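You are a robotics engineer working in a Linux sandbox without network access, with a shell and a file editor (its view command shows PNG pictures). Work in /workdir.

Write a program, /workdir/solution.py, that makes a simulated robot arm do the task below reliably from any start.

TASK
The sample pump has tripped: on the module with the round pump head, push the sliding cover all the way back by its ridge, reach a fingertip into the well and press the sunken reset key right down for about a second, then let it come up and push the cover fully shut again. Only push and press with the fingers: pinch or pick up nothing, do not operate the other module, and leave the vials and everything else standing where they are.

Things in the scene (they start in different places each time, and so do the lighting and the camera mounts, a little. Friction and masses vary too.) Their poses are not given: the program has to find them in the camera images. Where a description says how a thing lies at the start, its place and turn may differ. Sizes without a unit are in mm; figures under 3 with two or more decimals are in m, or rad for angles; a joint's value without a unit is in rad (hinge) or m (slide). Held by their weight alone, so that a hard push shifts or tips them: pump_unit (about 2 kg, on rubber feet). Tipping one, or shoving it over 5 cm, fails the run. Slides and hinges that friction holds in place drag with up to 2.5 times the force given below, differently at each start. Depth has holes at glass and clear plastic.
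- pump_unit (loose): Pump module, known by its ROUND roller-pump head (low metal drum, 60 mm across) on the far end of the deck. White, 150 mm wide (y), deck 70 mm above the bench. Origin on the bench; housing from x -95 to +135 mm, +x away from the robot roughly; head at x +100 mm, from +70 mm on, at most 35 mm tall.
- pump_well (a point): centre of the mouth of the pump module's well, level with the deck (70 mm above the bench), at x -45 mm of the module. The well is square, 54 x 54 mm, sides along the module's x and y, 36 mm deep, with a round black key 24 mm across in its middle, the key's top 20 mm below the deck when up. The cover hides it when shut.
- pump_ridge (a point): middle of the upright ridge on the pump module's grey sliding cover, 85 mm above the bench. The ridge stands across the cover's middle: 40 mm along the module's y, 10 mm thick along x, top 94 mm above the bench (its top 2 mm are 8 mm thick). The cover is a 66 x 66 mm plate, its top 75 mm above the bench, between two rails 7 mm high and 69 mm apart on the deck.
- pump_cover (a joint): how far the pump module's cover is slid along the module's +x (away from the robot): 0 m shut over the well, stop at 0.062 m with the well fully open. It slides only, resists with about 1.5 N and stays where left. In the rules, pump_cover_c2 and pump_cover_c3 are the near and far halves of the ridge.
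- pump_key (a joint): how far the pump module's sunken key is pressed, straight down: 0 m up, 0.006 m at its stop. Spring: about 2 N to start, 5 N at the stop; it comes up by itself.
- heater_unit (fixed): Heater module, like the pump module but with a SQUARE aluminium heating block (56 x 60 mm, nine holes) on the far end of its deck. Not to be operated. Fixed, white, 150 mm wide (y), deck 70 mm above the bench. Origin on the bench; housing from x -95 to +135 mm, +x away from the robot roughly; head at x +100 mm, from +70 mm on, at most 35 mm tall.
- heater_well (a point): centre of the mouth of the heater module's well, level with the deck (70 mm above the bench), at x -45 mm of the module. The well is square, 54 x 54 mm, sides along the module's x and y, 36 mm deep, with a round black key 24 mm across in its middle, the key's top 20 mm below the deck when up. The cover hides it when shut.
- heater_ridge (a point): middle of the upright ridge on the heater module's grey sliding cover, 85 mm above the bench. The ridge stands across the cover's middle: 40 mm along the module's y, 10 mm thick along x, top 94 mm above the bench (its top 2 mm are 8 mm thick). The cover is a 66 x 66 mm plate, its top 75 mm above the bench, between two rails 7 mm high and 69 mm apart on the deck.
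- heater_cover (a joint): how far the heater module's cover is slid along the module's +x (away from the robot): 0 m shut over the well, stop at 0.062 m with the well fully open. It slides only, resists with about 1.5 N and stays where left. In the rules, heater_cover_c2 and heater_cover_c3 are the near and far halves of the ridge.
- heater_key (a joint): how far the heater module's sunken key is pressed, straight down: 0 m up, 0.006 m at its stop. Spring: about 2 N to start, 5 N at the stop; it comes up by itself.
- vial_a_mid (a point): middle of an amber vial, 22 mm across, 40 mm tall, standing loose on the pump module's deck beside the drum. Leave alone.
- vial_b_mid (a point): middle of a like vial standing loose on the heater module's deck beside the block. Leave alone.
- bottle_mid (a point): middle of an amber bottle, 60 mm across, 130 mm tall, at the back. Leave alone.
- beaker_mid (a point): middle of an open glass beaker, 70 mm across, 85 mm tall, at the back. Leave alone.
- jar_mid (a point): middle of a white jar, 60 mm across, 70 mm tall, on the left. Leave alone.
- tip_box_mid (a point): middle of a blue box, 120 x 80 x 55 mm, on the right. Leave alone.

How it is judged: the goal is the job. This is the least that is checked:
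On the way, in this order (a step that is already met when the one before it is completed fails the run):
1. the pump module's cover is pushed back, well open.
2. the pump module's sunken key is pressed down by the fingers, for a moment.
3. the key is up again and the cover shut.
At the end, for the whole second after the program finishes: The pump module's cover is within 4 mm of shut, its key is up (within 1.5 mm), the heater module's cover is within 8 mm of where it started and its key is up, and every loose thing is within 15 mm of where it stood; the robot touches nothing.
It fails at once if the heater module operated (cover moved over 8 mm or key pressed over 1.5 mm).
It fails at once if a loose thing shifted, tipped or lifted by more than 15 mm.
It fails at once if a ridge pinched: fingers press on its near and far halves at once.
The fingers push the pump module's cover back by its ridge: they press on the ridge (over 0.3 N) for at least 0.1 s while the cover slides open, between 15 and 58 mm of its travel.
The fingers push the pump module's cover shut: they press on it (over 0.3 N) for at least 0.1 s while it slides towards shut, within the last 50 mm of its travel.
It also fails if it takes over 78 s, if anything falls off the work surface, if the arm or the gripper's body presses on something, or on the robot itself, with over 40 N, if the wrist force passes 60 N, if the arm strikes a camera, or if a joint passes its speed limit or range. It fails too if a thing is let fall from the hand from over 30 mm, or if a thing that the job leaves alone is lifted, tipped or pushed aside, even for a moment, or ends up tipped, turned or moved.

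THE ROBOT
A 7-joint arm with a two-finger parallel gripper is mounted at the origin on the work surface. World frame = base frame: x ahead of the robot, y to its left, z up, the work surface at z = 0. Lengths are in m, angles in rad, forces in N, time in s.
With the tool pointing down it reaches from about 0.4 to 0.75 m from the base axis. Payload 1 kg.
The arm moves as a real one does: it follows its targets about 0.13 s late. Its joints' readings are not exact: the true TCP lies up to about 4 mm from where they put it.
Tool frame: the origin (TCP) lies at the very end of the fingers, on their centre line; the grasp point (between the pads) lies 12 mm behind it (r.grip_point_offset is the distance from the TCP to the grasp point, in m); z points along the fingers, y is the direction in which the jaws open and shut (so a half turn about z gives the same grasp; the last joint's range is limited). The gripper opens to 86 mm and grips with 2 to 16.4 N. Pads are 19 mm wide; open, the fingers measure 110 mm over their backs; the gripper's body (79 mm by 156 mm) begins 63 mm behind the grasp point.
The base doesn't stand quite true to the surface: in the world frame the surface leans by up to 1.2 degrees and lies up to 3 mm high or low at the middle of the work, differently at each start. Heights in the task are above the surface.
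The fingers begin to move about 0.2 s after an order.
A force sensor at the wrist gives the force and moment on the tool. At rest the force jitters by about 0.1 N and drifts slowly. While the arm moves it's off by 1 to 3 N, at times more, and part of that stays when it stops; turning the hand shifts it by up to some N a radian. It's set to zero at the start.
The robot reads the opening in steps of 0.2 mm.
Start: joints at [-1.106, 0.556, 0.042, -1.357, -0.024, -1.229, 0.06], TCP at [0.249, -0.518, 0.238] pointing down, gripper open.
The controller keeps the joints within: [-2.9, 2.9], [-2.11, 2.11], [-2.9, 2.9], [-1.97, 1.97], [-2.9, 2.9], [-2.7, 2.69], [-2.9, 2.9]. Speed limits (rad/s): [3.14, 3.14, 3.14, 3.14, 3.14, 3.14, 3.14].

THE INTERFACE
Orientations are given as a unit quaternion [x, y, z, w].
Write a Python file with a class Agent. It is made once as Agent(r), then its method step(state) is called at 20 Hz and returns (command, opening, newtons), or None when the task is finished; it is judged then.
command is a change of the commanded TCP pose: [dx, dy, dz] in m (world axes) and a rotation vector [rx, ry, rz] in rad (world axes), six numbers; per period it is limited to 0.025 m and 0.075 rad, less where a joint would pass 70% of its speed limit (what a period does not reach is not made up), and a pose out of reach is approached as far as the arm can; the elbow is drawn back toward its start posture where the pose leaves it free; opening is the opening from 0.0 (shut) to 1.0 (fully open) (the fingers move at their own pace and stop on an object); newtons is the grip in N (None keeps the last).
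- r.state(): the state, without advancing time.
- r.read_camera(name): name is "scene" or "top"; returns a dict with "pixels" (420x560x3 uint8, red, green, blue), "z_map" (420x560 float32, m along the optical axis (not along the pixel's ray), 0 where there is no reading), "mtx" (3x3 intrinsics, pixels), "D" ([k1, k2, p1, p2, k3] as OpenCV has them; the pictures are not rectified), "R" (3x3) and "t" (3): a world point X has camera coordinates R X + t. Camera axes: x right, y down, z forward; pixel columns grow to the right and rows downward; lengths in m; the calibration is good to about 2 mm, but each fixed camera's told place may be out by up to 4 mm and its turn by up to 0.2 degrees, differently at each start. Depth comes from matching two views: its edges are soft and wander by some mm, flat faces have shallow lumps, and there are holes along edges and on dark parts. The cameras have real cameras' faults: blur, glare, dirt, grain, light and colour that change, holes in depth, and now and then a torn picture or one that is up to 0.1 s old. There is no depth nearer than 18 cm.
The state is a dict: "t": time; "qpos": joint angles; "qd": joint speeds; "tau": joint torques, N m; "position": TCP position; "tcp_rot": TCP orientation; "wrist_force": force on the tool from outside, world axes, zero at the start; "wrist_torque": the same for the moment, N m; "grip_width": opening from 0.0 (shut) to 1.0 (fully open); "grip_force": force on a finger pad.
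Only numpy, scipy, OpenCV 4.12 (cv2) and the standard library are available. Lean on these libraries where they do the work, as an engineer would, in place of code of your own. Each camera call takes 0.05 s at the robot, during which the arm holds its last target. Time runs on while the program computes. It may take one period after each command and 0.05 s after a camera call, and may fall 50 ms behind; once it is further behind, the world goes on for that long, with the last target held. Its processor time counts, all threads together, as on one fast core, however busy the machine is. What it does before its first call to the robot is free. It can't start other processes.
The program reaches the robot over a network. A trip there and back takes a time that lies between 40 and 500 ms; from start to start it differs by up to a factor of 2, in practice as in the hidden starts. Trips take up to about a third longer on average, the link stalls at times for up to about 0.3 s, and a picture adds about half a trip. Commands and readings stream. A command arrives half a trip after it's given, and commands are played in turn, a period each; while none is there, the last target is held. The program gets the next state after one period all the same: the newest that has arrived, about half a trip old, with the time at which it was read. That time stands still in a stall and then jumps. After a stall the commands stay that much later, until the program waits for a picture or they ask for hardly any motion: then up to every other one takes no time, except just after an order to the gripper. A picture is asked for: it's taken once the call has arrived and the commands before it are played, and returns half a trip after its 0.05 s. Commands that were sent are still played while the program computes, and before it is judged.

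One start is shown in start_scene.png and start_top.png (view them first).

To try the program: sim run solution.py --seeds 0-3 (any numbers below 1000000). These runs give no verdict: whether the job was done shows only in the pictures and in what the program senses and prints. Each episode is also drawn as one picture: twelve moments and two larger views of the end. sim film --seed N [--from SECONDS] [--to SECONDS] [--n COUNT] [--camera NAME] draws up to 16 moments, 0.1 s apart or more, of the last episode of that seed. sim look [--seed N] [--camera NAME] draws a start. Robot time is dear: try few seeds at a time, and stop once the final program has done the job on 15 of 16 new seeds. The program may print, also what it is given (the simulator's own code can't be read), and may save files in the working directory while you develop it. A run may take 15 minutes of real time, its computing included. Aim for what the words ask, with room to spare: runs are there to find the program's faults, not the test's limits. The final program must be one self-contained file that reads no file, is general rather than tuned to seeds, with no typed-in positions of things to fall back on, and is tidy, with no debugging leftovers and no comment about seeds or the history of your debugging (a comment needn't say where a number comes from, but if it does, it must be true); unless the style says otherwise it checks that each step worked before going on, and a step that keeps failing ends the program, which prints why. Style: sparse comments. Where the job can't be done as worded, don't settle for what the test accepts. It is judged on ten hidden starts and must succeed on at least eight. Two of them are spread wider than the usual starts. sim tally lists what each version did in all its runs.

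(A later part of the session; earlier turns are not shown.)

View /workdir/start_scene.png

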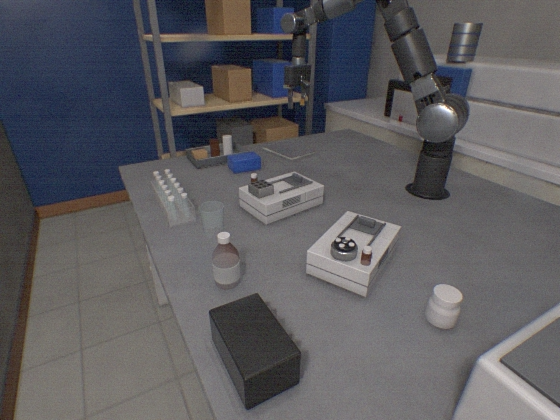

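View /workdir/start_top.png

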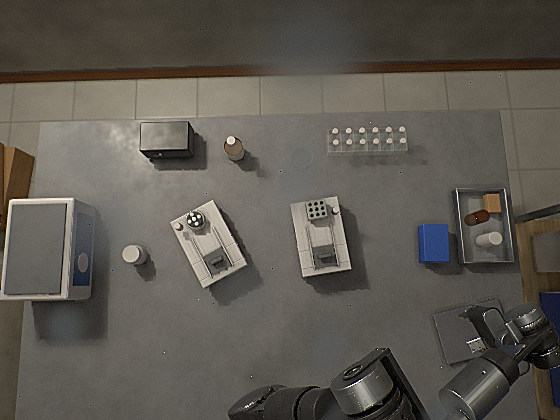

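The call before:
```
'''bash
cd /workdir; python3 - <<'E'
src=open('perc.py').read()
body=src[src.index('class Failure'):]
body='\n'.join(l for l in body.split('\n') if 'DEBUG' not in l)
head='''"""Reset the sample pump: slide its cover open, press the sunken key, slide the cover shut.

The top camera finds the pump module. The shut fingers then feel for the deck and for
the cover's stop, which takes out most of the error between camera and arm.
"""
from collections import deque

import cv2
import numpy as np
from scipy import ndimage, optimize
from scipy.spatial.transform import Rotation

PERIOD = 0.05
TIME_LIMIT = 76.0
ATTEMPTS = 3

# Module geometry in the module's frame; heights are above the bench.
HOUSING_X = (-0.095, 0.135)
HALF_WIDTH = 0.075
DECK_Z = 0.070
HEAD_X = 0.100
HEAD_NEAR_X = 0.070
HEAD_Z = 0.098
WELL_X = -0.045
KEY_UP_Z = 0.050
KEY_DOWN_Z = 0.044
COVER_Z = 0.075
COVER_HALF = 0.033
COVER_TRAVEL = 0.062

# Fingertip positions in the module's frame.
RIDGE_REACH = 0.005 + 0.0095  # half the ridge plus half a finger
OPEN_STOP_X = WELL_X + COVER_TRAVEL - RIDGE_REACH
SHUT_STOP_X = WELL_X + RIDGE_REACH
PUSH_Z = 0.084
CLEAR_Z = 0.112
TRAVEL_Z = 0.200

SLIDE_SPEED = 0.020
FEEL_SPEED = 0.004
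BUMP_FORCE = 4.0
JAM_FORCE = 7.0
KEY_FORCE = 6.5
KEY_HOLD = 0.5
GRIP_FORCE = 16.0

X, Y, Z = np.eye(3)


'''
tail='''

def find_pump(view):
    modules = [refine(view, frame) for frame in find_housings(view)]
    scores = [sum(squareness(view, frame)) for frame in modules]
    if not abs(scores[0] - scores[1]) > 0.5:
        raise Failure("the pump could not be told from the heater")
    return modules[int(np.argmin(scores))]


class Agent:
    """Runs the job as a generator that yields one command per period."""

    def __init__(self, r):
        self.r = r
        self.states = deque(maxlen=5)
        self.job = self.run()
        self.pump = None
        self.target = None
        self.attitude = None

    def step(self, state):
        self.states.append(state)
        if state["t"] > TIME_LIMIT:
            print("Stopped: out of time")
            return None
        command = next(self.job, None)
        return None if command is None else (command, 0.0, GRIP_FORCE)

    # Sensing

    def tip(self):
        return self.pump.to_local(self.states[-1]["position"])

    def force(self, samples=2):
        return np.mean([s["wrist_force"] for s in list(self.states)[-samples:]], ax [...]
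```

```text
seed 1: ran (46.97 s, 0.17 s of it while the program computed)
  peaks (forces smoothed over 0.04 s; joint_speed as a share of its limit): {'wrist_N': 15.26, 'joint_speed': 0.16}
  printed:
    stop err 0.5
    stop err -0.1
    Done: key pressed and cover shut
    t 44.6 key 59_-12 origin [ 0.597 -0.129  0.001] yaw 8.5 touch corr [0.3 0.  7. ] final cover 0.5
seed 1 drawn, picture: /workdir/pics/film_8_1.png
1 run
approac                   0.02 [-405.6 -328.1  222.2] [-406.1 -328.5  222.3] [-0.0 -0.4 -0.1] [ 0.0 -0.0 -0.1]
approac                   1.25 [-398.1 -322.5  221.7] [-406.1 -329.0  223.2] [ 0.1 -0.2  1.1] [-0.1 -0.0 -1.3]
approac                   1.39 [-382.7 -311.0  220.7] [-406.1 -329.0  223.3] [ 0.1 -0.4  1.2] [-0.1 -0.0 -3.9]
approac                   1.52 [-360.4 -294.3  219.2] [-404.1 -328.6  224.4] [-0.4 -0.7  1.0] [-0.2 -0.1 -7.2]
approac                   1.68 [-332.4 -273.4  217.4] [-391.0 -320.8  228.6] [-0.4 -0.1  1.2] [-0.7 -0.3 -9.8]
approac                   1.85 [-299.9 -249.1  215.2] [-369.4 -305.3  228.8] [0.8 0.5 4.1] [ -0.8  -0.4 -11.6]
approac                   1.98 [-264.0 -222.3  212.8] [-345.6 -288.1  227.9] [-0.3  0.4  1.5] [ -0.8  -0.6 -13.6]
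approac                   2.15 [-225.7 -193.7  210.3] [-311.6 -262.7  225.9] [1.6 2.6 0.5] [ -0.7  -0.7 -14.4]
approac                   2.29 [-186.4 -164.3  207.6] [-278.9 -238.3  223.9] [3.1 1.2 2.6] [ -0.6  -0.8 -15.5]
approac                   2.45 [-147.0 -134.8  205.0] [-239.5 -208.8  221.4] [ 1.0 -0.3  1.7] [ -0.5  -0.9 -15.4]
approac                   2.60 [-108.8 -106.3  202.5] [-200.8 -179.6  220.9] [1.4 3.0 2.2] [ -0.6  -1.1 -15.3]
approac                   2.73 [-72.8 -79.4 200.1] [-167.4 -151.6  218.8] [1.7 1.6 2.5] [ -0.5  -1.2 -15.4]
approac                   2.90 [-40.3 -55.1 197.9] [-124.3 -119.7  216.0] [1.7 3.7 1.4] [ -0.4  -1.3 -13.6]
approac                   3.04 [-12.3 -34.2 196.1] [-89.5 -93.5 213.5] [1.9 2.0 0.3] [ -0.3  -1.3 -12.5]
approac                   3.19 [ 10.0 -17.5 194.6] [-55.5 -67.9 211.1] [ 3.7  3.7 -0.6] [ -0.2  -1.3 -10.5]
approac                   3.34 [ 25.4  -6.0 193.6] [-25.5 -45.2 208.9] [ 1.4  4.3 -0.0] [-0.2 -1.3 -8.1]
approac                   3.49 [ 32.9  -0.4 193.1] [ -0.7 -26.3 207.0] [ 2.3  4.3 -0.0] [-0.2 -1.3 -5.2]
approac/move              3.65 [ 33.4  -0.0 190.5] [ 18.9 -11.8 205.5] [ 2.9  5.5 -0.5] [-0.2 -1.3 -2.0]
approac/move              3.80 [ 33.4  -0.0 179.3] [ 30.2  -5.1 203.5] [3.3 4.9 1.1] [-0.1 -1.2 -0.4]
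approac/move              3.95 [ 33.4  -0.0 162.6] [ 34.4  -2.2 202.1] [2.2 5.5 0.5] [-0.2 -1.2  0.3]
approac/move              4.10 [ 33.4  -0.0 144.6] [ 35.8  -6.3 196.0] [2.4 5.2 1.5] [-0.3 -1.5 -0.0]
approac/move              4.25 [ 33.4  -0.0 129.2] [ 35.0  -5.2 179.8] [2.4 4.3 0.7] [-0.2 -1.4 -0.0]
approac/move              4.39 [ 33.4  -0.0 120.7] [ 34.2  -4.9 162.0] [2.3 5.2 2.7] [-0.1 -1.2 -0.0]
approac/settle/wait       4.54 [ 33.4  -0.0 120.0] [ 33.7  -4.6 144.9] [3.3 5.2 1.9] [-0.1 -1.2 -0.0]
approac/settle/wait       4.69 [ 33.4  -0.0 120.0] [ 33.5  -4.5 133.1] [3.0 4.4 0.3] [-0.1 -1.1  0.0]
approac/settle/wait       4.85 [ 33.4  -0.0 120.0] [ 33.6  -4.6 129.9] [2.9 5.4 1.3] [-0.1 -1.2 -0.0]
approac/settle            4.99 [ 33.4  -0.0 120.0] [ 32.8  -4.2 129.3] [2.3 5.1 1.4] [-0.1 -1.1  0.0]
approac/settle            5.12 [ 33.4  -0.0 120.0] [ 31.8  -3.9 128.5] [2.7 5.1 1.5] [-0.1 -1.0  0.0]
approac/settle            5.30 [ 33.4  -0.0 120.0] [ 32.6  -4.2 128.9] [2.4 5.1 1.3] [-0.1 -1.1  0.0]
approac/settle            5.45 [ 33.4  -0.0 120.0] [ 33.2  -4.5 129.3] [2.4 5.3 1.1] [-0.1 -1.1 -0.0]
approac                   5.59 [ 33.3  -4.4 128.9] [ 33.5  -4.5 129.5] [2.6 5.4 1.1] [-0.0 -0.0 -0.0]
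approac                   5.76 [ 33.3  -3.3 123.1] [ 33.6  -4.6 129.6] [2.3 5.5 1.0] [-0.0 -0.3 -0.0]
approac                   5.89 [ 33.3  -1.7 114.2] [ 33.7  -4.6 129.6] [2.2 5.4 1.0] [-0.1 -0.8 -0.0]
approac                   6.04 [ 33.4  -0.4 106.8] [ 33.8  -4.3 126.8] [2.5 4.7 1.8] [-0.1 -1.0 -0.0]
touch_d/move              6.20 [ 33.4  -0.0 104.5] [ 33.9  -2.5 118.2] [2.3 6.1 1.5] [-0.1 -0.6  0.1]
touch_d/move              6.35 [33.4 -0.0 98.4] [ 33.8  -0.8 109.7] [2.2 5.3 0.5] [-0.0 -0.2  0.1]
touch_d/move              6.48 [33.4 -0.0 89.6] [ 33.6   0.1 105.3] [2.7 5.2 0.5] [0.0 0.0 0.1]
touch_d/move              6.65 [33.4 -0.0 83.5] [ 34.8  -0.7 102.5] [2.4 4.9 1.4] [-0.1 -0.2 -0.1]
touch_d/tare/settle/wait  6.81 [33.4 -0.0 83.0] [36.6 -1.3 95.1] [2.7 5.7 0.3] [-0.1 -0.4 -0.1]
touch_d/tare/settle/wait  6.94 [33.4 -0.0 83.0] [34.7 -0.5 86.8] [2.2 5.8 1.0] [-0.0 -0.1 -0.1]
touch_d/tare/settle/wait  7.11 [33.4 -0.0 83.0] [34.2 -0.4 83.7] [2.6 5.6 1.2] [-0.0 -0.1 -0.0]
touch_d/advance           7.25 [33.4 -0.0 82.6] [34.0 -0.3 83.6] [2.4 5.2 1.1] [-0.0 -0.1 -0.0]
touch_d/advance           7.39 [33.4 -0.0 81.4] [33.6 -0.1 83.3] [2.4 5.0 1.1] [-0.0 -0.0 -0.0]
touch_d/advance           7.56 [33.4 -0.0 80.2] [33.1  0.0 82.8] [2.4 5.2 1.1] [ 0.0  0.1 -0.0]
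touch_d/advance           7.70 [33.4 -0.0 79.0] [33.0  0.1 81.7] [2.6 5.0 1.2] [ 0.0  0.1 -0.0]
touch_d/advance           7.82 [33.4 -0.0 77.8] [33.0  0.1 80.8] [2.3 5.4 1.7] [0.0 0.1 0.0]
touch_d/advance           7.99 [33.4 -0.0 76.6] [33.1  0.0 79.4] [2.7 5.4 1.6] [0.0 0.1 0.0]
touch_d/advance           8.12 [33.4 -0.0 75.4] [33.1  0.0 78.4] [2.9 5.2 1.2] [0.0 0.1 0.0]
touch_d/advance           8.30 [33.4 -0.0 74.2] [33.2 -0.0 77.1] [2.3 5.6 1.5] [ 0.0  0.0 -0.0]
touch_d/advance           8.44 [33.4 -0.0 73.0] [33.3 -0.0 76.0] [2.4 5.4 1.0] [ 0.0  0.0 -0.0]
touch_d/advance           8.59 [33.4 -0.0 71.8] [33.4 -0.1 74.9] [2.5 5.5 1.0] [ 0.0  0.0 -0.0]
touch_d/advance           8.74 [33.4 -0.0 70.6] [33.5 -0.1 73.7] [2.5 5.1 1.0] [ 0.0  0.0 -0.0]
touch_d/advance           8.88 [33.4 -0.0 69.4] [33.7 -0.2 72.7] [2.4 5.2 1.2] [-0.0 -0.0 -0.0]
touch_d/advance           9.05 [33.4 -0.0 68.2] [33.8 -0.2 71.5] [2.8 5.3 0.9] [-0.0 -0.0 -0.0]
touch_d/advance           9.20 [33.4 -0.0 67.0] [34.0 -0.3 70.4] [2.7 5.4 1.3] [-0.0 -0.0 -0.0]
touch_d/wait              9.36 [33.4 -0.0 66.2] [34.0 -0.3 70.1] [1.5 6.0 4.8] [-0.0 -0.0 -0.0]
touch_d/wait              9.48 [33.4 -0.0 66.2] [34.0 -0.3 70.0] [0.6 6.9 8.3] [-0.0 -0.0 -0.0]
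touch_d/rise/move         9.61 [33.4 -0.0 68.8] [34.1 -0.3 70.0] [-0.2  7.4 10.9] [-0.1 -0.0 -0.0]
touch_d/rise/move         9.80 [33.4 -0.0 75.3] [34.1 -0.3 70.0] [-0.4  7.3 11.8] [-0.1 -0.0 -0.0]
touch_d/rise/move         9.96 [33.4 -0.0 84.2] [34.1 -0.3 70.0] [-0.6  7.2 10.8] [-0.1 -0.0 -0.0]
touch_d/rise/move        10.11 [33.4 -0.0 94.0] [34.0 -0.3 70.1] [2.0 5.7 4.7] [0.0 0.1 0.0]
touch_d/rise/move        10.22 [ 33.4  -0.0 102.9] [31.4  0.7 72.2] [2.2 5.2 0.7] [ 0.2  0.5 -0.0]
touch_d/rise/move        10.37 [ 33.4  -0.0 109.5] [33.5 -0.4 85.3] [2.8 4.8 1.7] [ 0.0  0.1 -0.0]
touch_d/rise/move        10.55 [ 33.4  -0.0 112.0] [33.5 -0.6 98.9] [2.5 4.6 0.4] [-0.1  0.0 -0.0]
open_co/push_ri/push_ri/move 10.71 [ 30.7  -0.0 112.0] [ 33.5  -1.1 107.6] [2.5 5.0 1.6] [-0.1 -0.0 -0.1]
open_co/push_ri/push_ri/move 10.83 [ 23.4  -0.0 112.0] [ 33.5  -1.0 111.4] [2.3 5.9 1.1] [-0.1 -0.0 -0.1]
open_co/push_ri/push_ri/move 11.00 [ 12.6  -0.0 112.0] [ 33.6  -0.6 112.9] [2.5 4.8 0.8] [-0.0 -0.1 -0.0]
open_co/push_ri/push_ri/move 11.16 [ -0.6  -0.0 112.0] [ 29.6   1.9 113.4] [3.1 5.1 0.3] [ 0.1 -0.3  0.2]
open_co/push_ri/push_ri/move 11.31 [-15.1  -0.0 112.0] [ 18.7   1.8 112.8] [2.5 6.4 1.5] [ 0.0 -0.1  0.2]
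open_co/push_ri/push_ri/move 11.41 [-29.8  -0.0 112.0] [ 10.4   1.8 112.9] [ 3.5  5.5 -0.3] [ 0.0 -0.1  0.2]
open_co/push_ri/push_ri/move 11.59 [-43.5  -0.0 112.0] [ -6.7   1.2 113.0] [1.6 5.6 0.9] [-0.0 -0.1  0.2]
open_co/push_ri/push_ri/move 11.74 [-55.2  -0.0 112.0] [-21.2   1.3 113.3] [3.0 4.6 1.5] [-0.0 -0.1  0.2]
open_co/push_ri/push_ri/move 11.90 [-63.8  -0.0 112.0] [-36.1   1.1 113.5] [2.5 6.0 2.4] [-0.0 -0.1  0.1]
open_co/push_ri/push_ri/move 12.03 [-68.2  -0.0 112.0] [-47.2   0.6 113.2] [3.6 4.7 1.1] [-0.0 -0.1  0.1]
open_co/push_ri/push_ri/move 12.20 [-68.5   0.0 110.5] [-59.6  -0.0 112.8] [2.6 5.9 1.5] [-0.0 -0.1  0.0]
open_co/push_ri/push_ri/move 12.34 [-68.5   0.0 105.0] [-65.8  -0.2 112.7] [2.9 4.8 0.8] [-0.0 -0.0 -0.0]
open_co/push_ri/push_ri/move 12.50 [-68.5   0.0 100.4] [-67.5  -0.4 112.1] [2.5 5.5 1.5] [-0.0 -0.1 -0.0]
open_co/push_ri/push_ri/tare/settle/wait 12.65 [-68.5   0.0 100.0] [-67.1  -1.3 111.2] [2.7 5.5 1.8] [-0.1 -0.4 -0.1]
open_co/push_ri/push_ri/tare/settle/wait 12.80 [-68.5   0.0 100.0] [-68.0  -1.6 105.1] [2.7 5.1 1.1] [-0.1 -0.3 -0.1]
open_co/push_ri/push_ri/tare/settle/wait 12.93 [-68.5   0.0 100.0] [-68.6  -1.7 101.5] [3.0 5.5 1.2] [-0.0 -0.1 -0.2]
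open_co/push_ri/push_ri/tare/settle 13.10 [-68.5   0.0 100.0] [-68.5  -1.2 100.7] [2.6 5.5 1.2] [-0.0 -0.0 -0.1]
open_co/push_ri/push_ri/tare/settle 13.22 [-68.5   0.0 100.0] [-68.4  -0.5 100.4] [2.7 5.2 1.1] [-0.0 -0.0 -0.1]
open_co/push_ri/push_ri/advance 13.40 [-68.5   0.0  99.0] [-68.5  -0.1 100.1] [2.6 5.2 1.2] [ 0.0  0.0 -0.0]
open_co/push_ri/push_ri/advance 13.51 [-68.5   0.0  96.0] [-68.6   0.0 100.0] [2.6 5.4 1.4] [ 0.0  0.0 -0.0]
open_co/push_ri/push_ri/advance 13.71 [-68.5  -0.0  93.0] [-68.7   0.1  99.7] [2.4 5.3 1.1] [ 0.0  0.0 -0.0]
open_co/push_ri/push_ri/advance 13.85 [-68.5  -0.0  90.0] [-67.9  -0.2  97.7] [2.8 5.5 0.5] [-0.0 -0.0 -0.0]
open_co/push_ri/push_ri/advance 13.98 [-68.5  -0.0  87.0] [-66.9  -0.6  95.5] [2.6 5.6 1.6] [-0.1 -0.1 -0.0]
open_co/push_ri/push_ri/advance 14.15 [-68.5  -0.0  84.0] [-67.6  -0.3  91.8] [3.1 5.2 1.3] [-0.0 -0.1 -0.0]
open_co/push_ri/push_ri/tare/settle/wait 14.30 [-68.5  -0.0  84.0] [-67.9  -0.3  88.7] [2.6 5.3 1.2] [-0.0 -0.0 -0.0]
open_co/push_ri/push_ri/tare/settle/wait 14.43 [-68.5  -0.0  84.0] [-68.0  -0.2  86.0] [2.6 5.6 0.9] [-0.0 -0.0 -0.0]
open_co/push_ri/push_ri/tare/settle 14.60 [-68.5  -0.0  84.0] [-68.2  -0.2  84.3] [2.8 5.5 0.9] [-0.0  0.0 -0.0]
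open_co/push_ri/push_ri/advance 14.72 [-66.5  -0.0  84.0] [-68.2  -0.2  84.3] [2.5 5.3 1.2] [-0.0 -0.0 -0.0]
open_co/push_ri/push_ri/advance 14.89 [-63.5  -0.0  84.0] [-68.2  -0.1  84.4] [2.8 5.3 1.0] [-0.0 -0.0 -0.0]
open_co/push_ri/push_ri/advance 15.05 [-60.5  -0.0  84.0] [-68.6   0.5  82.8] [2.4 5.6 0.9] [0.1 0.2 0.0]
open_co/push_ri/push_ri/advance 15.21 [-57.5  -0.0  84.0] [-65.4  -0.2  83.4] [2.2 4.9 0.5] [ 0.0  0.1 -0.0]
open_co/push_ri/push_ri/advance 15.33 [-54.5  -0.0  84.0] [-62.6  -0.6  83.9] [2.5 5.1 0.7] [ 0.0  0.0 -0.1]
open_co/push_ri/push_ri/advance 15.48 [-51.5  -0.0  84.0] [-59.5  -1.1  84.2] [2.4 4.9 1.2] [-0.0  0.0 -0.2]
open_co/push_ri/push_ri/advance 15.65 [-48.5  -0.0  84.0] [-55.9  -1.4  84.3] [2.1 5.3 0.7] [-0.1  0.0 -0.2]
open_co/push_ri/push_ri/advance 15.80 [-45.5  -0.0  84.0] [-52.3  -0.4  84.2] [2.6 5.3 0.4] [-0.0 -0.0 -0.1]
open_co/push_ri/push_ri/advance 15.94 [-42.5  -0.0  84.0] [-50.4  -0.4  84.2] [1.5 5.1 1.9] [-0.0  0.1 -0.0]
open_co/push_ri/push_ri/advance 16.10 [-39.5  -0.0  84.0] [-47.7  -0.5  84.2] [-0.3  5.0  2.2] [ 0.0  0.2 -0.0]
open_co/push_ri/push_ri/advance 16.25 [-36.5  -0.0  84.0] [-44.1  -0.5  84.2] [0.1 5.6 2.0] [-0.0  0.1 -0.0]
open_co/push_ri/push_ri/advance 16.40 [-33.5  -0.0  84.0] [-40.7  -0.5  84.2] [0.3 5.2 2.3] [-0.0  0.0 -0.0]
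open_co/push_ri/push_ri/advance 16.56 [-30.5  -0.0  84.0] [-37.4  -0.5  84.2] [0.2 4.9 1.5] [-0.0  0.0 -0.0]
open_co/push_ri/push_ri/advance 16.70 [-27.5  -0.0  84.0] [-34.4  -0.5  84.2] [0.2 4.9 1.9] [-0.0  0.0 -0.0]
open_co/push_ri/push_ri/advance 16.84 [-24.5  -0.0  84.0] [-31.6  -0.5  84.2] [0.5 4.6 1.4] [-0.0  0.0 -0.0]
open_co/push_ri/push_ri/advance 16.99 [-21.5  -0.0  84.0] [-28.5  -0.5  84.2] [-0.1  4.5  2.1] [-0.0 -0.0 -0.0]
open_co/push_ri/push_ri/advance 17.16 [-18.5  -0.0  84.0] [-25.2  -0.5  84.2] [0.5 4.7 1.7] [-0.0 -0.0 -0.0]
open_co/push_ri/push_ri/advance 17.30 [-15.5  -0.0  84.0] [-22.4  -0.5  84.2] [0.2 4.0 1.3] [-0.0 -0.0 -0.0]
open_co/push_ri/push_ri/advance 17.46 [-12.5  -0.0  84.0] [-19.3  -0.5  84.2] [0.4 3.8 1.8] [-0.0 -0.0 -0.0]
open_co/push_ri/push_ri/advance 17.61 [-11.6  -0.0  84.0] [-16.3  -0.5  84.3] [-0.3  4.0  1.5] [-0.0 -0.0 -0.0]
open_co/push_ri/push_ri/advance 17.74 [-11.0  -0.0  84.0] [-13.7  -0.5  84.3] [0.3 4.4 1.3] [-0.0 -0.0 -0.0]
open_co/push_ri/push_ri/advance 17.91 [-10.4  -0.0  84.0] [-11.6  -0.5  84.3] [0.5 3.5 1.3] [-0.0 -0.0 -0.0]
open_co/push_ri/push_ri/advance 18.02 [-9.8 -0.0 84.0] [-11.2  -0.5  84.3] [0.2 3.4 1.3] [-0.0 -0.0 -0.0]
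open_co/push_ri/push_ri/advance 18.20 [-9.2 -0.0 84.0] [-10.4  -0.4  84.3] [0.4 3.2 1.3] [-0.0 -0.0 -0.0]
open_co/push_ri/push_ri/advance 18.34 [-8.6 -0.0 84.0] [-9.8 -0.3 84.3] [0.5 3.3 1.2] [-0.0 -0.0 -0.0]
open_co/push_ri/push_ri/advance 18.48 [-8.0 -0.0 84.0] [-9.2 -0.3 84.3] [0.1 3.2 1.3] [-0.0 -0.0 -0.0]
open_co/push_ri/push_ri/advance 18.66 [-7.4 -0.0 84.0] [-8.5 -0.2 84.3] [0.3 3.1 1.0] [-0.0 -0.0 -0.0]
open_co/push_ri/push_ri/advance 18.80 [-6.8 -0.0 84.0] [-7.9 -0.2 84.3] [0.3 3.1 0.9] [-0.0 -0.0 -0.0]
open_co/push_ri/push_ri/advance 18.93 [-6.2 -0.0 84.0] [-7.4 -0.2 84.3] [0.4 3.2 1.0] [-0.0 -0.0 -0.0]
open_co/push_ri/push_ri/advance 19.10 [-5.6 -0.0 84.0] [-6.7 -0.1 84.3] [0.3 3.3 0.9] [-0.0 -0.0 -0.0]
open_co/push_ri/push_ri/advance 19.23 [-5.0 -0.0 84.0] [-6.2 -0.1 84.3] [0.3 3.1 1.0] [-0.0 -0.0 -0.0]
open_co/push_ri/push_ri/advance 19.36 [-4.4 -0.0 84.0] [-5.7 -0.1 84.3] [0.3 3.2 0.7] [-0.0 -0.0 -0.0]
open_co/push_ri/push_ri/advance 19.54 [-3.8 -0.0 84.0] [-4.9 -0.1 84.3] [0.2 2.8 0.8] [-0.0 -0.0 -0.0]
open_co/push_ri/push_ri/advance 19.70 [-3.2 -0.0 84.0] [-4.3 -0.1 84.3] [0.0 3.0 1.0] [-0.0 -0.0 -0.0]
open_co/push_ri/push_ri/advance 19.84 [-2.6 -0.0 84.0] [-3.7 -0.1 84.3] [0.2 3.0 0.8] [-0.0 -0.0 -0.0]
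open_co/push_ri/push_ri/advance 20.00 [-2.0 -0.0 84.0] [-3.1 -0.1 84.3] [0.2 3.3 0.8] [-0.0 -0.0 -0.0]
open_co/push_ri/push_ri/advance 20.16 [-1.4 -0.0 84.0] [-2.5 -0.1 84.3] [0.1 3.5 0.9] [-0.0 -0.0 -0.0]
open_co/push_ri/push_ri/advance 20.27 [-0.8 -0.0 84.0] [-2.0 -0.1 84.3] [0.3 3.5 0.8] [-0.0 -0.0 -0.0]
open_co/push_ri/push_ri/advance 20.44 [-0.2 -0.0 84.0] [-1.3 -0.1 84.3] [0.6 3.4 0.5] [-0.0 -0.0 -0.0]
open_co/push_ri/push_ri/advance 20.59 [ 0.4 -0.0 84.0] [-0.7 -0.1 84.3] [0.2 2.8 0.8] [-0.0 -0.0 -0.0]
open_co/push_ri/push_ri/advance 20.73 [ 1.0 -0.0 84.0] [-0.2 -0.1 84.3] [0.2 2.9 1.0] [-0.0 -0.0  0.0]
open_co/push_ri/push_ri/advance 20.90 [ 1.6 -0.0 84.0] [ 0.5 -0.1 84.3] [0.1 2.7 0.7] [-0.0 -0.0 -0.0]
open_co/push_ri/push_ri/advance 21.02 [ 2.2 -0.0 84.0] [ 1.0 -0.1 84.3] [0.3 3.2 0.8] [-0.0 -0.0 -0.0]
open_co/push_ri/push_ri/advance 21.21 [ 2.8 -0.0 84.0] [ 1.8 -0.1 84.3] [0.2 3.2 0.8] [-0.0 -0.0 -0.0]
open_co/push_ri/push_ri/advance 21.35 [ 3.4 -0.0 84.0] [ 2.3 -0.1 84.3] [0.2 3.4 0.8] [-0.0 -0.0 -0.0]
open_co/push_ri/push_ri/advance 21.50 [ 4.0 -0.0 84.0] [ 2.4 -0.1 84.3] [-0.6  3.4  1.6] [ 0.0  0.1 -0.0]
open_co/push_ri/push_ri/advance 21.65 [ 4.6 -0.0 84.0] [ 2.5 -0.1 84.3] [-1.4  3.8  2.3] [ 0.0  0.1 -0.0]
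open_co/push_ri/push_ri/move 21.80 [ 4.8 -0.0 84.0] [ 2.5 -0.1 84.3] [-2.7  4.1  3.5] [ 0.0  0.2 -0.0]
open_co/push_ri/push_ri/move 21.95 [ 1.7 -0.0 84.0] [ 2.5 -0.1 84.3] [-3.3  4.2  3.8] [ 0.0  0.3 -0.0]
< truncated lines 150-159 >
... [-42.8  -0.4  84.7] [2.5 5.7 1.1] [-0.0 -0.0 -0.0]
press_k/tare/settle      23.58 [-45.0   0.0  84.0] [-44.3  -0.2  84.5] [2.4 5.6 1.1] [-0.0 -0.0 -0.0]
press_k/advance          23.74 [-45.0  -0.0  82.5] [-44.5  -0.5  84.5] [2.7 5.2 1.0] [-0.0 -0.0 -0.0]
press_k/advance          23.90 [-45.0  -0.0  80.2] [-44.6  -0.6  84.5] [2.8 5.2 1.2] [-0.0 -0.0 -0.0]
press_k/advance          24.04 [-45.0  -0.0  78.0] [-44.4  -0.8  84.4] [2.9 5.6 1.0] [-0.0 -0.1 -0.1]
press_k/advance          24.19 [-45.0  -0.0  75.7] [-44.3  -1.1  83.9] [2.5 5.2 1.4] [-0.1 -0.2 -0.1]
press_k/advance          24.32 [-45.0  -0.0  73.5] [-43.7  -1.5  83.1] [2.9 4.8 1.6] [-0.1 -0.4 -0.1]
press_k/advance          24.50 [-45.0  -0.0  71.2] [-44.7  -1.2  78.2] [3.4 5.1 1.0] [-0.0 -0.1 -0.1]
press_k/advance          24.66 [-45.0  -0.0  69.0] [-45.0  -1.4  75.0] [2.6 5.5 0.7] [-0.0 -0.1 -0.1]
press_k/advance          24.79 [-45.0  -0.0  66.7] [-44.7  -0.6  72.8] [3.0 5.4 0.9] [-0.0 -0.0 -0.1]
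press_k/advance          24.93 [-45.0  -0.0  64.5] [-44.6  -0.3  70.7] [2.7 5.3 1.0] [-0.0 -0.0 -0.0]
press_k/advance          25.08 [-45.0  -0.0  62.2] [-44.6  -0.2  68.3] [3.1 5.4 1.5] [-0.0 -0.0 -0.0]
press_k/advance          25.25 [-45.0  -0.0  60.0] [-44.6  -0.2  65.8] [2.7 5.3 1.3] [-0.0 -0.0 -0.0]
press_k/advance          25.39 [-45.0  -0.0  57.7] [-44.6  -0.2  63.6] [2.1 5.5 1.2] [-0.0 -0.0 -0.0]
press_k/advance          25.52 [-45.0  -0.0  55.5] [-44.6  -0.2  61.8] [2.5 5.4 0.6] [-0.0 -0.0 -0.0]
press_k/advance          25.70 [-45.0  -0.0  53.2] [-44.6  -0.2  59.0] [3.0 4.9 0.9] [-0.0 -0.0 -0.0]
press_k/advance          25.84 [-45.0  -0.0  51.7] [-44.6  -0.2  56.9] [2.9 5.4 1.3] [-0.0 -0.0 -0.0]
press_k/advance          26.00 [-45.0  -0.0  50.8] [-44.6  -0.2  54.5] [2.5 5.4 1.4] [-0.0 -0.0 -0.0]
press_k/advance          26.16 [-45.0  -0.0  49.9] [-44.7  -0.1  52.4] [2.5 5.0 0.9] [ 0.0 -0.0 -0.0]
press_k/advance          26.30 [-45.0  -0.0  49.0] [-44.6  -0.2  51.5] [2.7 5.2 1.1] [-0.0 -0.0 -0.0]
press_k/advance          26.46 [-45.0  -0.0  48.1] [-44.6  -0.2  50.6] [2.7 5.4 1.1] [-0.0 -0.0 -0.0]
press_k/advance          26.60 [-45.0  -0.0  47.2] [-44.6  -0.2  50.0] [2.3 5.6 2.4] [-0.0 -0.0 -0.0]
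press_k/advance          26.72 [-45.0  -0.0  46.3] [-44.6  -0.2  49.5] [1.7 5.9 3.2] [-0.0 -0.0 -0.0]
press_k/advance          26.80 [-45.0  -0.0  45.4] [-44.6  -0.2  48.9] [1.6 5.5 3.7] [-0.0 -0.0 -0.0]
press_k/advance          27.04 [-45.0  -0.0  44.5] [-44.6  -0.2  47.3] [1.9 6.0 4.4] [-0.0 -0.0 -0.0]
press_k/advance          27.18 [-45.0  -0.0  43.6] [-44.6  -0.2  46.8] [1.6 5.9 4.5] [-0.0 -0.0  0.0]
press_k/advance          27.33 [-45.0  -0.0  42.7] [-44.6  -0.2  45.9] [1.8 5.9 5.0] [-0.0 -0.0 -0.0]
press_k/advance          27.50 [-45.0  -0.0  41.8] [-44.6  -0.2  44.9] [1.5 6.0 5.6] [-0.0 -0.0 -0.0]
press_k/advance          27.65 [-45.0   0.0  40.9] [-44.6  -0.2  44.1] [1.6 6.0 5.6] [-0.0 -0.0 -0.0]
press_k/wait             27.79 [-45.0   0.0  40.6] [-44.6  -0.2  43.8] [1.0 6.8 9.1] [-0.0 -0.0 -0.0]
press_k/wait             27.95 [-45.0   0.0  40.6] [-44.6  -0.2  43.8] [ 0.0  7.4 11.8] [-0.0  0.0 -0.0]
press_k/wait             28.09 [-45.0   0.0  40.6] [-44.5  -0.2  43.7] [-0.5  8.0 14.6] [-0.0  0.0 -0.0]
press_k/move             28.25 [-45.0   0.0  40.8] [-44.6  -0.2  43.7] [-0.7  8.0 14.9] [-0.0  0.0 -0.0]
press_k/move             28.40 [-45.0   0.0  42.9] [-44.6  -0.2  43.7] [-0.5  8.1 14.8] [-0.0  0.0 -0.0]
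press_k/move             28.56 [-45.0   0.0  47.1] [-44.6  -0.3  43.7] [-0.5  8.0 14.8] [-0.0  0.0 -0.0]
press_k/move             28.69 [-45.0   0.0  52.9] [-44.6  -0.2  43.7] [-0.6  7.9 14.9] [-0.0  0.0 -0.0]
press_k/move             28.85 [-45.0   0.0  59.6] [-44.6  -0.2  43.8] [ 2.0  6.6 12.0] [-0.0  0.1  0.0]
press_k/move             29.01 [-45.0   0.0  66.7] [-44.7  -0.2  46.0] [5.9 5.0 4.9] [-0.0  0.0  0.1]
press_k/move             29.13 [-45.0   0.0  73.6] [-48.5   1.0  51.0] [2.4 4.9 1.4] [0.2 0.6 0.0]
press_k/move             29.30 [-45.0   0.0  79.7] [-47.0   0.7  61.5] [2.2 5.1 0.7] [ 0.1  0.3 -0.0]
press_k/move             29.44 [-45.0   0.0  84.5] [-46.1   0.1  69.3] [2.4 5.7 0.8] [ 0.0  0.2 -0.0]
press_k/move             29.60 [-45.0   0.0  87.4] [-45.2  -0.2  77.1] [3.5 5.2 0.8] [-0.0  0.0 -0.0]
shut_co/rise/move        29.75 [-45.0   0.0  88.3] [-45.0  -0.2  82.8] [2.7 5.3 1.3] [-0.0  0.0 -0.0]
shut_co/rise/move        29.89 [-45.0   0.0  92.8] [-45.0  -0.4  86.5] [3.0 5.2 1.2] [-0.0 -0.0 -0.1]
shut_co/rise/move        30.02 [-45.0   0.0 100.0] [-44.9  -0.4  88.1] [2.8 5.3 0.8] [-0.0 -0.0 -0.0]
shut_co/rise/move        30.16 [-45.0   0.0 107.2] [-45.4  -0.2  89.6] [2.0 5.1 0.6] [-0.0  0.1 -0.0]
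shut_co/rise/move        30.35 [-45.0   0.0 111.7] [-44.4   0.8  97.2] [3.4 4.9 0.9] [ 0.0 -0.0  0.1]
shut_co/push_ri/push_ri/move 30.49 [-43.7  -0.0 112.0] [-44.3   0.5 104.4] [3.3 5.4 0.3] [ 0.0 -0.1  0.0]
shut_co/push_ri/push_ri/move 30.65 [-37.5   0.0 112.0] [-44.4  -0.1 110.6] [2.6 5.7 1.7] [-0.0 -0.1  0.0]
shut_co/push_ri/push_ri/move 30.78 [-27.5   0.0 112.0] [-44.3  -0.2 112.3] [2.1 5.4 1.2] [-0.0 -0.0  0.0]
shut_co/push_ri/push_ri/move 30.96 [-14.8   0.0 112.0] [-38.9  -1.0 116.3] [2.7 5.1 0.6] [-0.1 -0.4 -0.0]
shut_co/push_ri/push_ri/move 31.10 [ -0.8   0.0 112.0] [-31.4  -1.7 115.3] [2.9 5.3 0.3] [-0.1 -0.3 -0.1]
shut_co/push_ri/push_ri/move 31.25 [ 13.3  -0.0 112.0] [-20.5  -2.5 113.3] [2.6 5.7 1.6] [-0.0 -0.1 -0.2]
shut_co/push_ri/push_ri/move 31.38 [ 26.0   0.0 112.0] [ -8.3  -1.6 112.5] [1.7 5.6 1.9] [ 0.0 -0.0 -0.1]
shut_co/push_ri/push_ri/move 31.54 [ 36.0  -0.0 112.0] [  6.5  -1.3 112.2] [3.0 5.6 0.7] [ 0.0 -0.0 -0.1]
shut_co/push_ri/push_ri/move 31.69 [ 42.2  -0.0 112.0] [ 19.9  -1.2 111.9] [1.8 4.6 0.3] [ 0.0 -0.0 -0.1]
shut_co/push_ri/push_ri/move 31.86 [ 43.5  -0.0 111.6] [ 32.3  -1.1 111.7] [2.2 4.8 1.2] [ 0.0  0.0 -0.1]
shut_co/push_ri/push_ri/move 32.01 [ 43.5  -0.0 107.0] [ 40.3  -0.4 111.8] [2.0 5.0 0.9] [ 0.0 -0.0 -0.0]
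shut_co/push_ri/push_ri/move 32.15 [ 43.5  -0.0 101.5] [ 43.4  -0.2 111.9] [2.5 5.2 0.9] [ 0.0 -0.0 -0.0]
shut_co/push_ri/push_ri/tare/settle/wait 32.31 [ 43.5  -0.0 100.0] [ 43.7  -0.4 109.9] [2.2 5.4 1.2] [-0.0  0.0 -0.0]
shut_co/push_ri/push_ri/tare/settle/wait 32.45 [ 43.5  -0.0 100.0] [ 46.2  -1.0 106.0] [2.6 5.8 1.2] [-0.1 -0.3 -0.0]
shut_co/push_ri/push_ri/tare/settle/wait 32.60 [ 43.5  -0.0 100.0] [ 44.5  -0.4 101.2] [2.6 5.0 0.6] [-0.0 -0.1 -0.0]
shut_co/push_ri/push_ri/tare/settle 32.75 [ 43.5  -0.0 100.0] [ 44.6  -0.1 100.8] [2.2 5.0 1.7] [-0.0 -0.1  0.0]
shut_co/push_ri/push_ri/advance 32.88 [43.5 -0.0 97.0] [ 44.3   0.5 100.3] [2.6 5.4 1.4] [ 0.0 -0.0  0.1]
shut_co/push_ri/push_ri/advance 33.06 [43.5 -0.0 94.0] [ 44.3   0.6 100.0] [2.4 5.1 1.3] [-0.0 -0.0  0.1]
shut_co/push_ri/push_ri/advance 33.20 [43.5 -0.0 91.0] [44.6  0.5 98.9] [2.7 5.0 1.6] [-0.1 -0.1  0.1]
shut_co/push_ri/push_ri/advance 33.35 [43.5 -0.0 88.0] [44.1  0.8 95.1] [2.4 5.3 1.1] [-0.0 -0.0  0.1]
shut_co/push_ri/push_ri/advance 33.49 [43.5 -0.0 85.0] [44.2  0.7 92.3] [2.3 5.5 1.4] [-0.0 -0.0  0.1]
shut_co/push_ri/push_ri/tare/settle/wait 33.65 [43.5 -0.0 84.0] [44.3  0.8 89.5] [2.8 5.6 1.5] [-0.0 -0.0  0.1]
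shut_co/push_ri/push_ri/tare/settle/wait 33.76 [43.5 -0.0 84.0] [44.1  0.4 87.5] [2.6 5.4 0.7] [-0.0 -0.0  0.0]
shut_co/push_ri/push_ri/tare/settle/wait 33.96 [43.5 -0.0 84.0] [43.6 -0.1 84.2] [2.6 5.2 1.0] [ 0.0  0.0 -0.0]
shut_co/push_ri/push_ri/advance 34.10 [42.5 -0.0 84.0] [43.9 -0.4 84.3] [2.4 5.4 1.0] [-0.0 -0.0 -0.0]
shut_co/push_ri/push_ri/advance 34.25 [39.5 -0.0 84.0] [44.1  0.1 84.3] [2.5 5.2 1.4] [ 0.0 -0.0  0.0]
shut_co/push_ri/push_ri/advance 34.40 [36.5  0.0 84.0] [43.6  0.1 83.8] [2.6 5.0 0.8] [ 0.0 -0.0 -0.0]
shut_co/push_ri/push_ri/advance 34.56 [33.5  0.0 84.0] [40.0  0.9 80.3] [3.0 5.2 1.4] [ 0.1  0.3 -0.0]
shut_co/push_ri/push_ri/advance 34.70 [30.5  0.0 84.0] [37.9  1.4 80.7] [2.5 5.0 1.1] [0.1 0.3 0.1]
shut_co/push_ri/push_ri/advance 34.85 [27.5  0.0 84.0] [35.8  1.5 83.0] [2.3 5.1 0.8] [0.1 0.0 0.2]
shut_co/push_ri/push_ri/advance 35.00 [24.5  0.0 84.0] [32.3  0.1 83.9] [2.5 4.5 1.4] [-0.0  0.0  0.0]
shut_co/push_ri/push_ri/advance 35.15 [21.5  0.0 84.0] [31.2  0.1 84.2] [ 5.4  4.0 -0.7] [-0.0 -0.3  0.1]
shut_co/push_ri/push_ri/advance 35.28 [18.5  0.0 84.0] [27.5  0.1 84.2] [ 4.8  4.7 -0.9] [-0.0 -0.1  0.0]
shut_co/push_ri/push_ri/advance 35.44 [15.5  0.0 84.0] [23.8  0.1 84.2] [ 5.3  5.3 -0.5] [ 0.0 -0.1  0.0]
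shut_co/push_ri/push_ri/advance 35.60 [12.5  0.0 84.0] [20.4  0.1 84.3] [ 4.8  4.8 -0.6] [ 0.0 -0.0  0.0]
shut_co/push_ri/push_ri/advance 35.73 [ 9.5  0.0 84.0] [17.8  0.1 84.3] [ 4.7  4.9 -1.0] [ 0.0 -0.0  0.0]
shut_co/push_ri/push_ri/advance 35.90 [ 6.5  0.0 84.0] [14.3  0.1 84.3] [ 4.8  5.6 -0.5] [ 0.0 -0.0  0.0]
shut_co/push_ri/push_ri/advance 36.05 [ 3.5  0.0 84.0] [11.3  0.1 84.3] [ 4.9  5.5 -1.1] [ 0.0 -0.0  0.0]
shut_co/push_ri/push_ri/advance 36.20 [ 0.5  0.0 84.0] [ 8.2  0.1 84.3] [ 4.5  5.6 -1.3] [ 0.0 -0.0 -0.0]
shut_co/push_ri/push_ri/advance 36.34 [-2.5  0.0 84.0] [ 5.4  0.1 84.4] [ 5.1  5.5 -1.2] [ 0.0 -0.0  0.0]
shut_co/push_ri/push_ri/advance 36.49 [-5.5  0.0 84.0] [ 2.4  0.1 84.4] [ 5.1  5.6 -0.7] [ 0.0 -0.0  0.0]
shut_co/push_ri/push_ri/advance 36.66 [-8.5  0.0 84.0] [-0.9  0.1 84.4] [ 4.7  5.9 -0.7] [ 0.0 -0.0 -0.0]
shut_co/push_ri/push_ri/advance 36.79 [-11.5   0.0  84.0] [-3.6  0.1 84.4] [ 4.7  6.1 -1.4] [ 0.0 -0.0  0.0]
shut_co/push_ri/push_ri/advance 36.96 [-14.5   0.0  84.0] [-6.9  0.1 84.4] [ 4.8  6.5 -0.1] [ 0.0 -0.0 -0.0]
shut_co/push_ri/push_ri/advance 37.09 [-17.5   0.0  84.0] [-9.6  0.1 84.4] [ 4.8  6.2 -0.5] [ 0.0 -0.0  0.0]
shut_co/push_ri/push_ri/advance 37.23 [-20.5   0.0  84.0] [-12.4   0.1  84.4] [ 4.6  6.4 -0.5] [ 0.0 -0.0 -0.0]
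shut_co/push_ri/push_ri/advance 37.40 [-23.5   0.0  84.0] [-15.7   0.1  84.4] [ 5.4  7.5 -0.1] [ 0.0 -0.0 -0.0]
shut_co/push_ri/push_ri/advance 37.55 [-24.1   0.0  84.0] [-18.7   0.0  84.4] [ 5.1  7.1 -0.2] [ 0.0 -0.0 -0.0]
shut_co/push_ri/push_ri/advance 37.68 [-24.7   0.0  84.0] [-21.4   0.0  84.4] [ 5.1  7.2 -0.1] [ 0.0 -0.0 -0.0]
shut_co/push_ri/push_ri/advance 37.84 [-25.3   0.0  84.0] [-23.3  -0.2  84.5] [4.9 6.9 0.3] [-0.0 -0.0 -0.0]
shut_co/push_ri/push_ri/advance 38.00 [-25.9   0.0  84.0] [-23.9  -0.2  84.5] [4.9 7.3 0.5] [-0.0 -0.0 -0.0]
shut_co/push_ri/push_ri/advance 38.14 [-26.5   0.0  84.0] [-24.5  -0.2  84.5] [4.7 7.2 1.1] [-0.0 -0.0 -0.0]
shut_co/push_ri/push_ri/advance 38.31 [-27.1   0.0  84.0] [-25.2  -0.2  84.5] [5.0 7.0 1.2] [-0.0 -0.0 -0.0]
shut_co/push_ri/push_ri/advance 38.44 [-27.7   0.0  84.0] [-25.7  -0.2  84.5] [4.9 7.7 1.4] [-0.0 -0.0 -0.0]
shut_co/push_ri/push_ri/advance 38.58 [-28.3   0.0  84.0] [-26.3  -0.3  84.5] [5.3 7.4 1.5] [-0.0 -0.0 -0.0]
shut_co/push_ri/push_ri/advance 38.74 [-28.9   0.0  84.0] [-27.0  -0.3  84.4] [4.8 7.3 1.8] [-0.0 -0.0 -0.0]
shut_co/push_ri/push_ri/advance 38.90 [-29.5   0.0  84.0] [-27.7  -0.4  84.4] [4.7 7.2 1.3] [-0.0 -0.0 -0.0]
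shut_co/push_ri/push_ri/advance 38.92 [-29.9   0.0  84.0] [-27.8  -0.4  84.4] [4.7 7.4 1.7] [-0.0 -0.0 -0.0]
shut_co/push_ri/push_ri/advance 39.18 [-30.1   0.0  84.0] [-28.7  -0.5  84.4] [5.0 7.4 2.1] [-0.0 -0.0 -0.0]
shut_co/push_ri/push_ri/advance 39.32 [-30.7   0.0  84.0] [-28.8  -0.5  84.4] [4.8 7.3 2.0] [-0.0 -0.0 -0.0]
shut_co/push_ri/push_ri/advance 39.50 [-31.3   0.0  84.0] [-29.3  -0.5  84.4] [4.7 7.2 2.1] [-0.0 -0.0 -0.0]
shut_co/push_ri/push_ri/advance 39.64 [-31.9   0.0  84.0] [-29.8  -0.6  84.3] [5.0 7.1 2.1] [-0.0 -0.0 -0.0]
shut_co/push_ri/push_ri/advance 39.79 [-32.5   0.0  84.0] [-30.4  -0.6  84.3] [5.1 7.4 2.1] [-0.0 -0.0 -0.0]
shut_co/push_ri/push_ri/advance 39.85 [-32.9   0.0  84.0] [-30.5  -0.6  84.3] [5.0 7.3 1.9] [-0.0 -0.0 -0.0]
shut_co/push_ri/push_ri/advance 40.07 [-33.5   0.0  84.0] [-30.6  -0.5  84.4] [6.1 6.9 1.2] [-0.0 -0.1 -0.0]
shut_co/push_ri/push_ri/advance 40.23 [-34.1   0.0  84.0] [-30.6  -0.5  84.4] [7.4 7.0 0.5] [-0.0 -0.2 -0.0]
shut_co/push_ri/push_ri/move 40.40 [-32.3   0.0  84.0] [-30.6  -0.5  84.5] [ 8.4  6.4 -0.2] [-0.1 -0.3  0.0]
shut_co/push_ri/push_ri/move 40.56 [-28.0   0.0  84.0] [-30.6  -0.5  84.5] [ 9.1  6.2 -0.9] [-0.1 -0.4  0.0]
shut_co/push_ri/push_ri/move 40.70 [-23.1   0.0  84.0] [-31.8  -0.8  84.4] [ 7.7  6.6 -0.1] [-0.1 -0.3 -0.0]
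shut_co/push_ri/push_ri/move 40.85 [-19.5   0.0  84.0] [-31.8  -0.8  84.5] [ 7.7  6.3 -2.2] [-0.0 -0.2 -0.0]
shut_co/move             41.00 [-18.6   0.0  84.5] [-31.6  -2.4  86.8] [3.4 6.2 1.7] [-0.0  0.2 -0.3]
shut_co/move             41.15 [-18.6   0.0  92.0] [-26.8  -5.0  85.8] [2.7 5.0 1.4] [-0.2  0.2 -0.5]
shut_co/move             41.27 [-18.6   0.0 106.2] [-21.7  -2.4  84.8] [3.1 5.3 1.3] [-0.1  0.1 -0.2]
shut_co/move             41.41 [-18.6   0.0 124.8] [-20.0  -0.9  85.0] [2.2 5.2 1.4] [-0.0  0.1 -0.1]
shut_co/move             41.58 [-18.6   0.0 145.5] [-21.1   0.5  88.9] [2.0 4.5 0.3] [ 0.2  0.6 -0.0]
shut_co/move             41.73 [-18.6   0.0 165.7] [-18.7   0.3 106.9] [2.0 6.2 1.3] [0.1 0.2 0.0]
shut_co/move             41.88 [-18.6   0.0 183.2] [-18.1   1.0 126.2] [2.7 4.1 1.2] [0.0 0.1 0.1]
shut_co/move             42.06 [-18.6   0.0 195.4] [-17.4   2.0 152.0] [2.2 4.9 1.8] [-0.0 -0.0  0.2]
shut_co/move             42.20 [-18.6   0.0 200.0] [-17.4   1.9 170.7] [2.3 4.6 1.7] [-0.0 -0.0  0.2]
shut_co                  42.34 [-23.0  -3.7 200.3] [-17.8   0.8 186.1] [3.3 5.2 1.5] [-0.1 -0.1  0.9]
shut_co                  42.49 [-35.3 -14.1 201.0] [-18.0   0.1 196.8] [2.9 4.3 1.3] [-0.1 -0.1  3.2]
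shut_co                  42.65 [-54.4 -30.3 202.1] [-18.7  -0.4 199.9] [2.3 5.5 0.9] [-0.1 -0.0  6.6]
shut_co                  42.80 [-79.2 -51.3 203.5] [-21.9  -4.6 202.4] [3.5 5.2 1.2] [-0.3 -0.2 10.4]
shut_co                  42.95 [-108.5  -76.2  205.2] [-37.9 -17.4 202.1] [3.0 5.0 0.7] [-0.3 -0.1 13.1]
shut_co                  43.11 [-141.2 -103.9  207.0] [-60.7 -36.7 203.4] [1.2 5.9 0.6] [-0.3 -0.0 15.0]
shut_co                  43.25 [-176.2 -133.6  209.1] [-85.7 -57.9 204.7] [ 3.2  4.7 -0.1] [-0.4 -0.0 16.9]
shut_co                  43.40 [-212.4 -164.3  211.1] [-116.0  -83.6  206.5] [0.6 2.2 1.0] [-0.4  0.0 18.0]
shut_co                  43.52 [-248.5 -194.9  213.2] [-143.5 -107.0  208.2] [-0.1  5.5  1.8] [-0.4 -0.0 19.6]
shut_co                  43.70 [-283.5 -224.6  215.2] [-184.6 -141.7  210.7] [0.9 1.6 2.0] [-0.4 -0.0 18.5]
shut_co                  43.85 [-316.3 -252.3  217.1] [-220.3 -173.0  212.7] [3.0 2.6 1.0] [-0.6 -0.1 17.9]
shut_co                  44.00 [-345.6 -277.2  218.8] [-258.7 -200.6  214.6] [0.8 1.6 1.4] [-0.3 -0.0 16.6]
shut_co                  44.15 [-370.4 -298.2  220.2] [-292.8 -230.3  219.1] [1.3 1.0 1.1] [-0.6 -0.2 14.7]
shut_co                  44.30 [-389.5 -314.4  221.3] [-324.9 -257.0  220.8] [0.3 1.6 1.6] [-0.5 -0.1 12.3]
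shut_co                  44.43 [-401.8 -324.8  222.0] [-350.5 -278.4  222.1] [1.4 0.1 0.9] [-0.5 -0.1  9.8]
shut_co                  44.59 [-406.1 -328.5  222.3] [-376.2 -299.8  223.5] [ 0.0 -0.4  1.9] [-0.4 -0.1  5.9]
```

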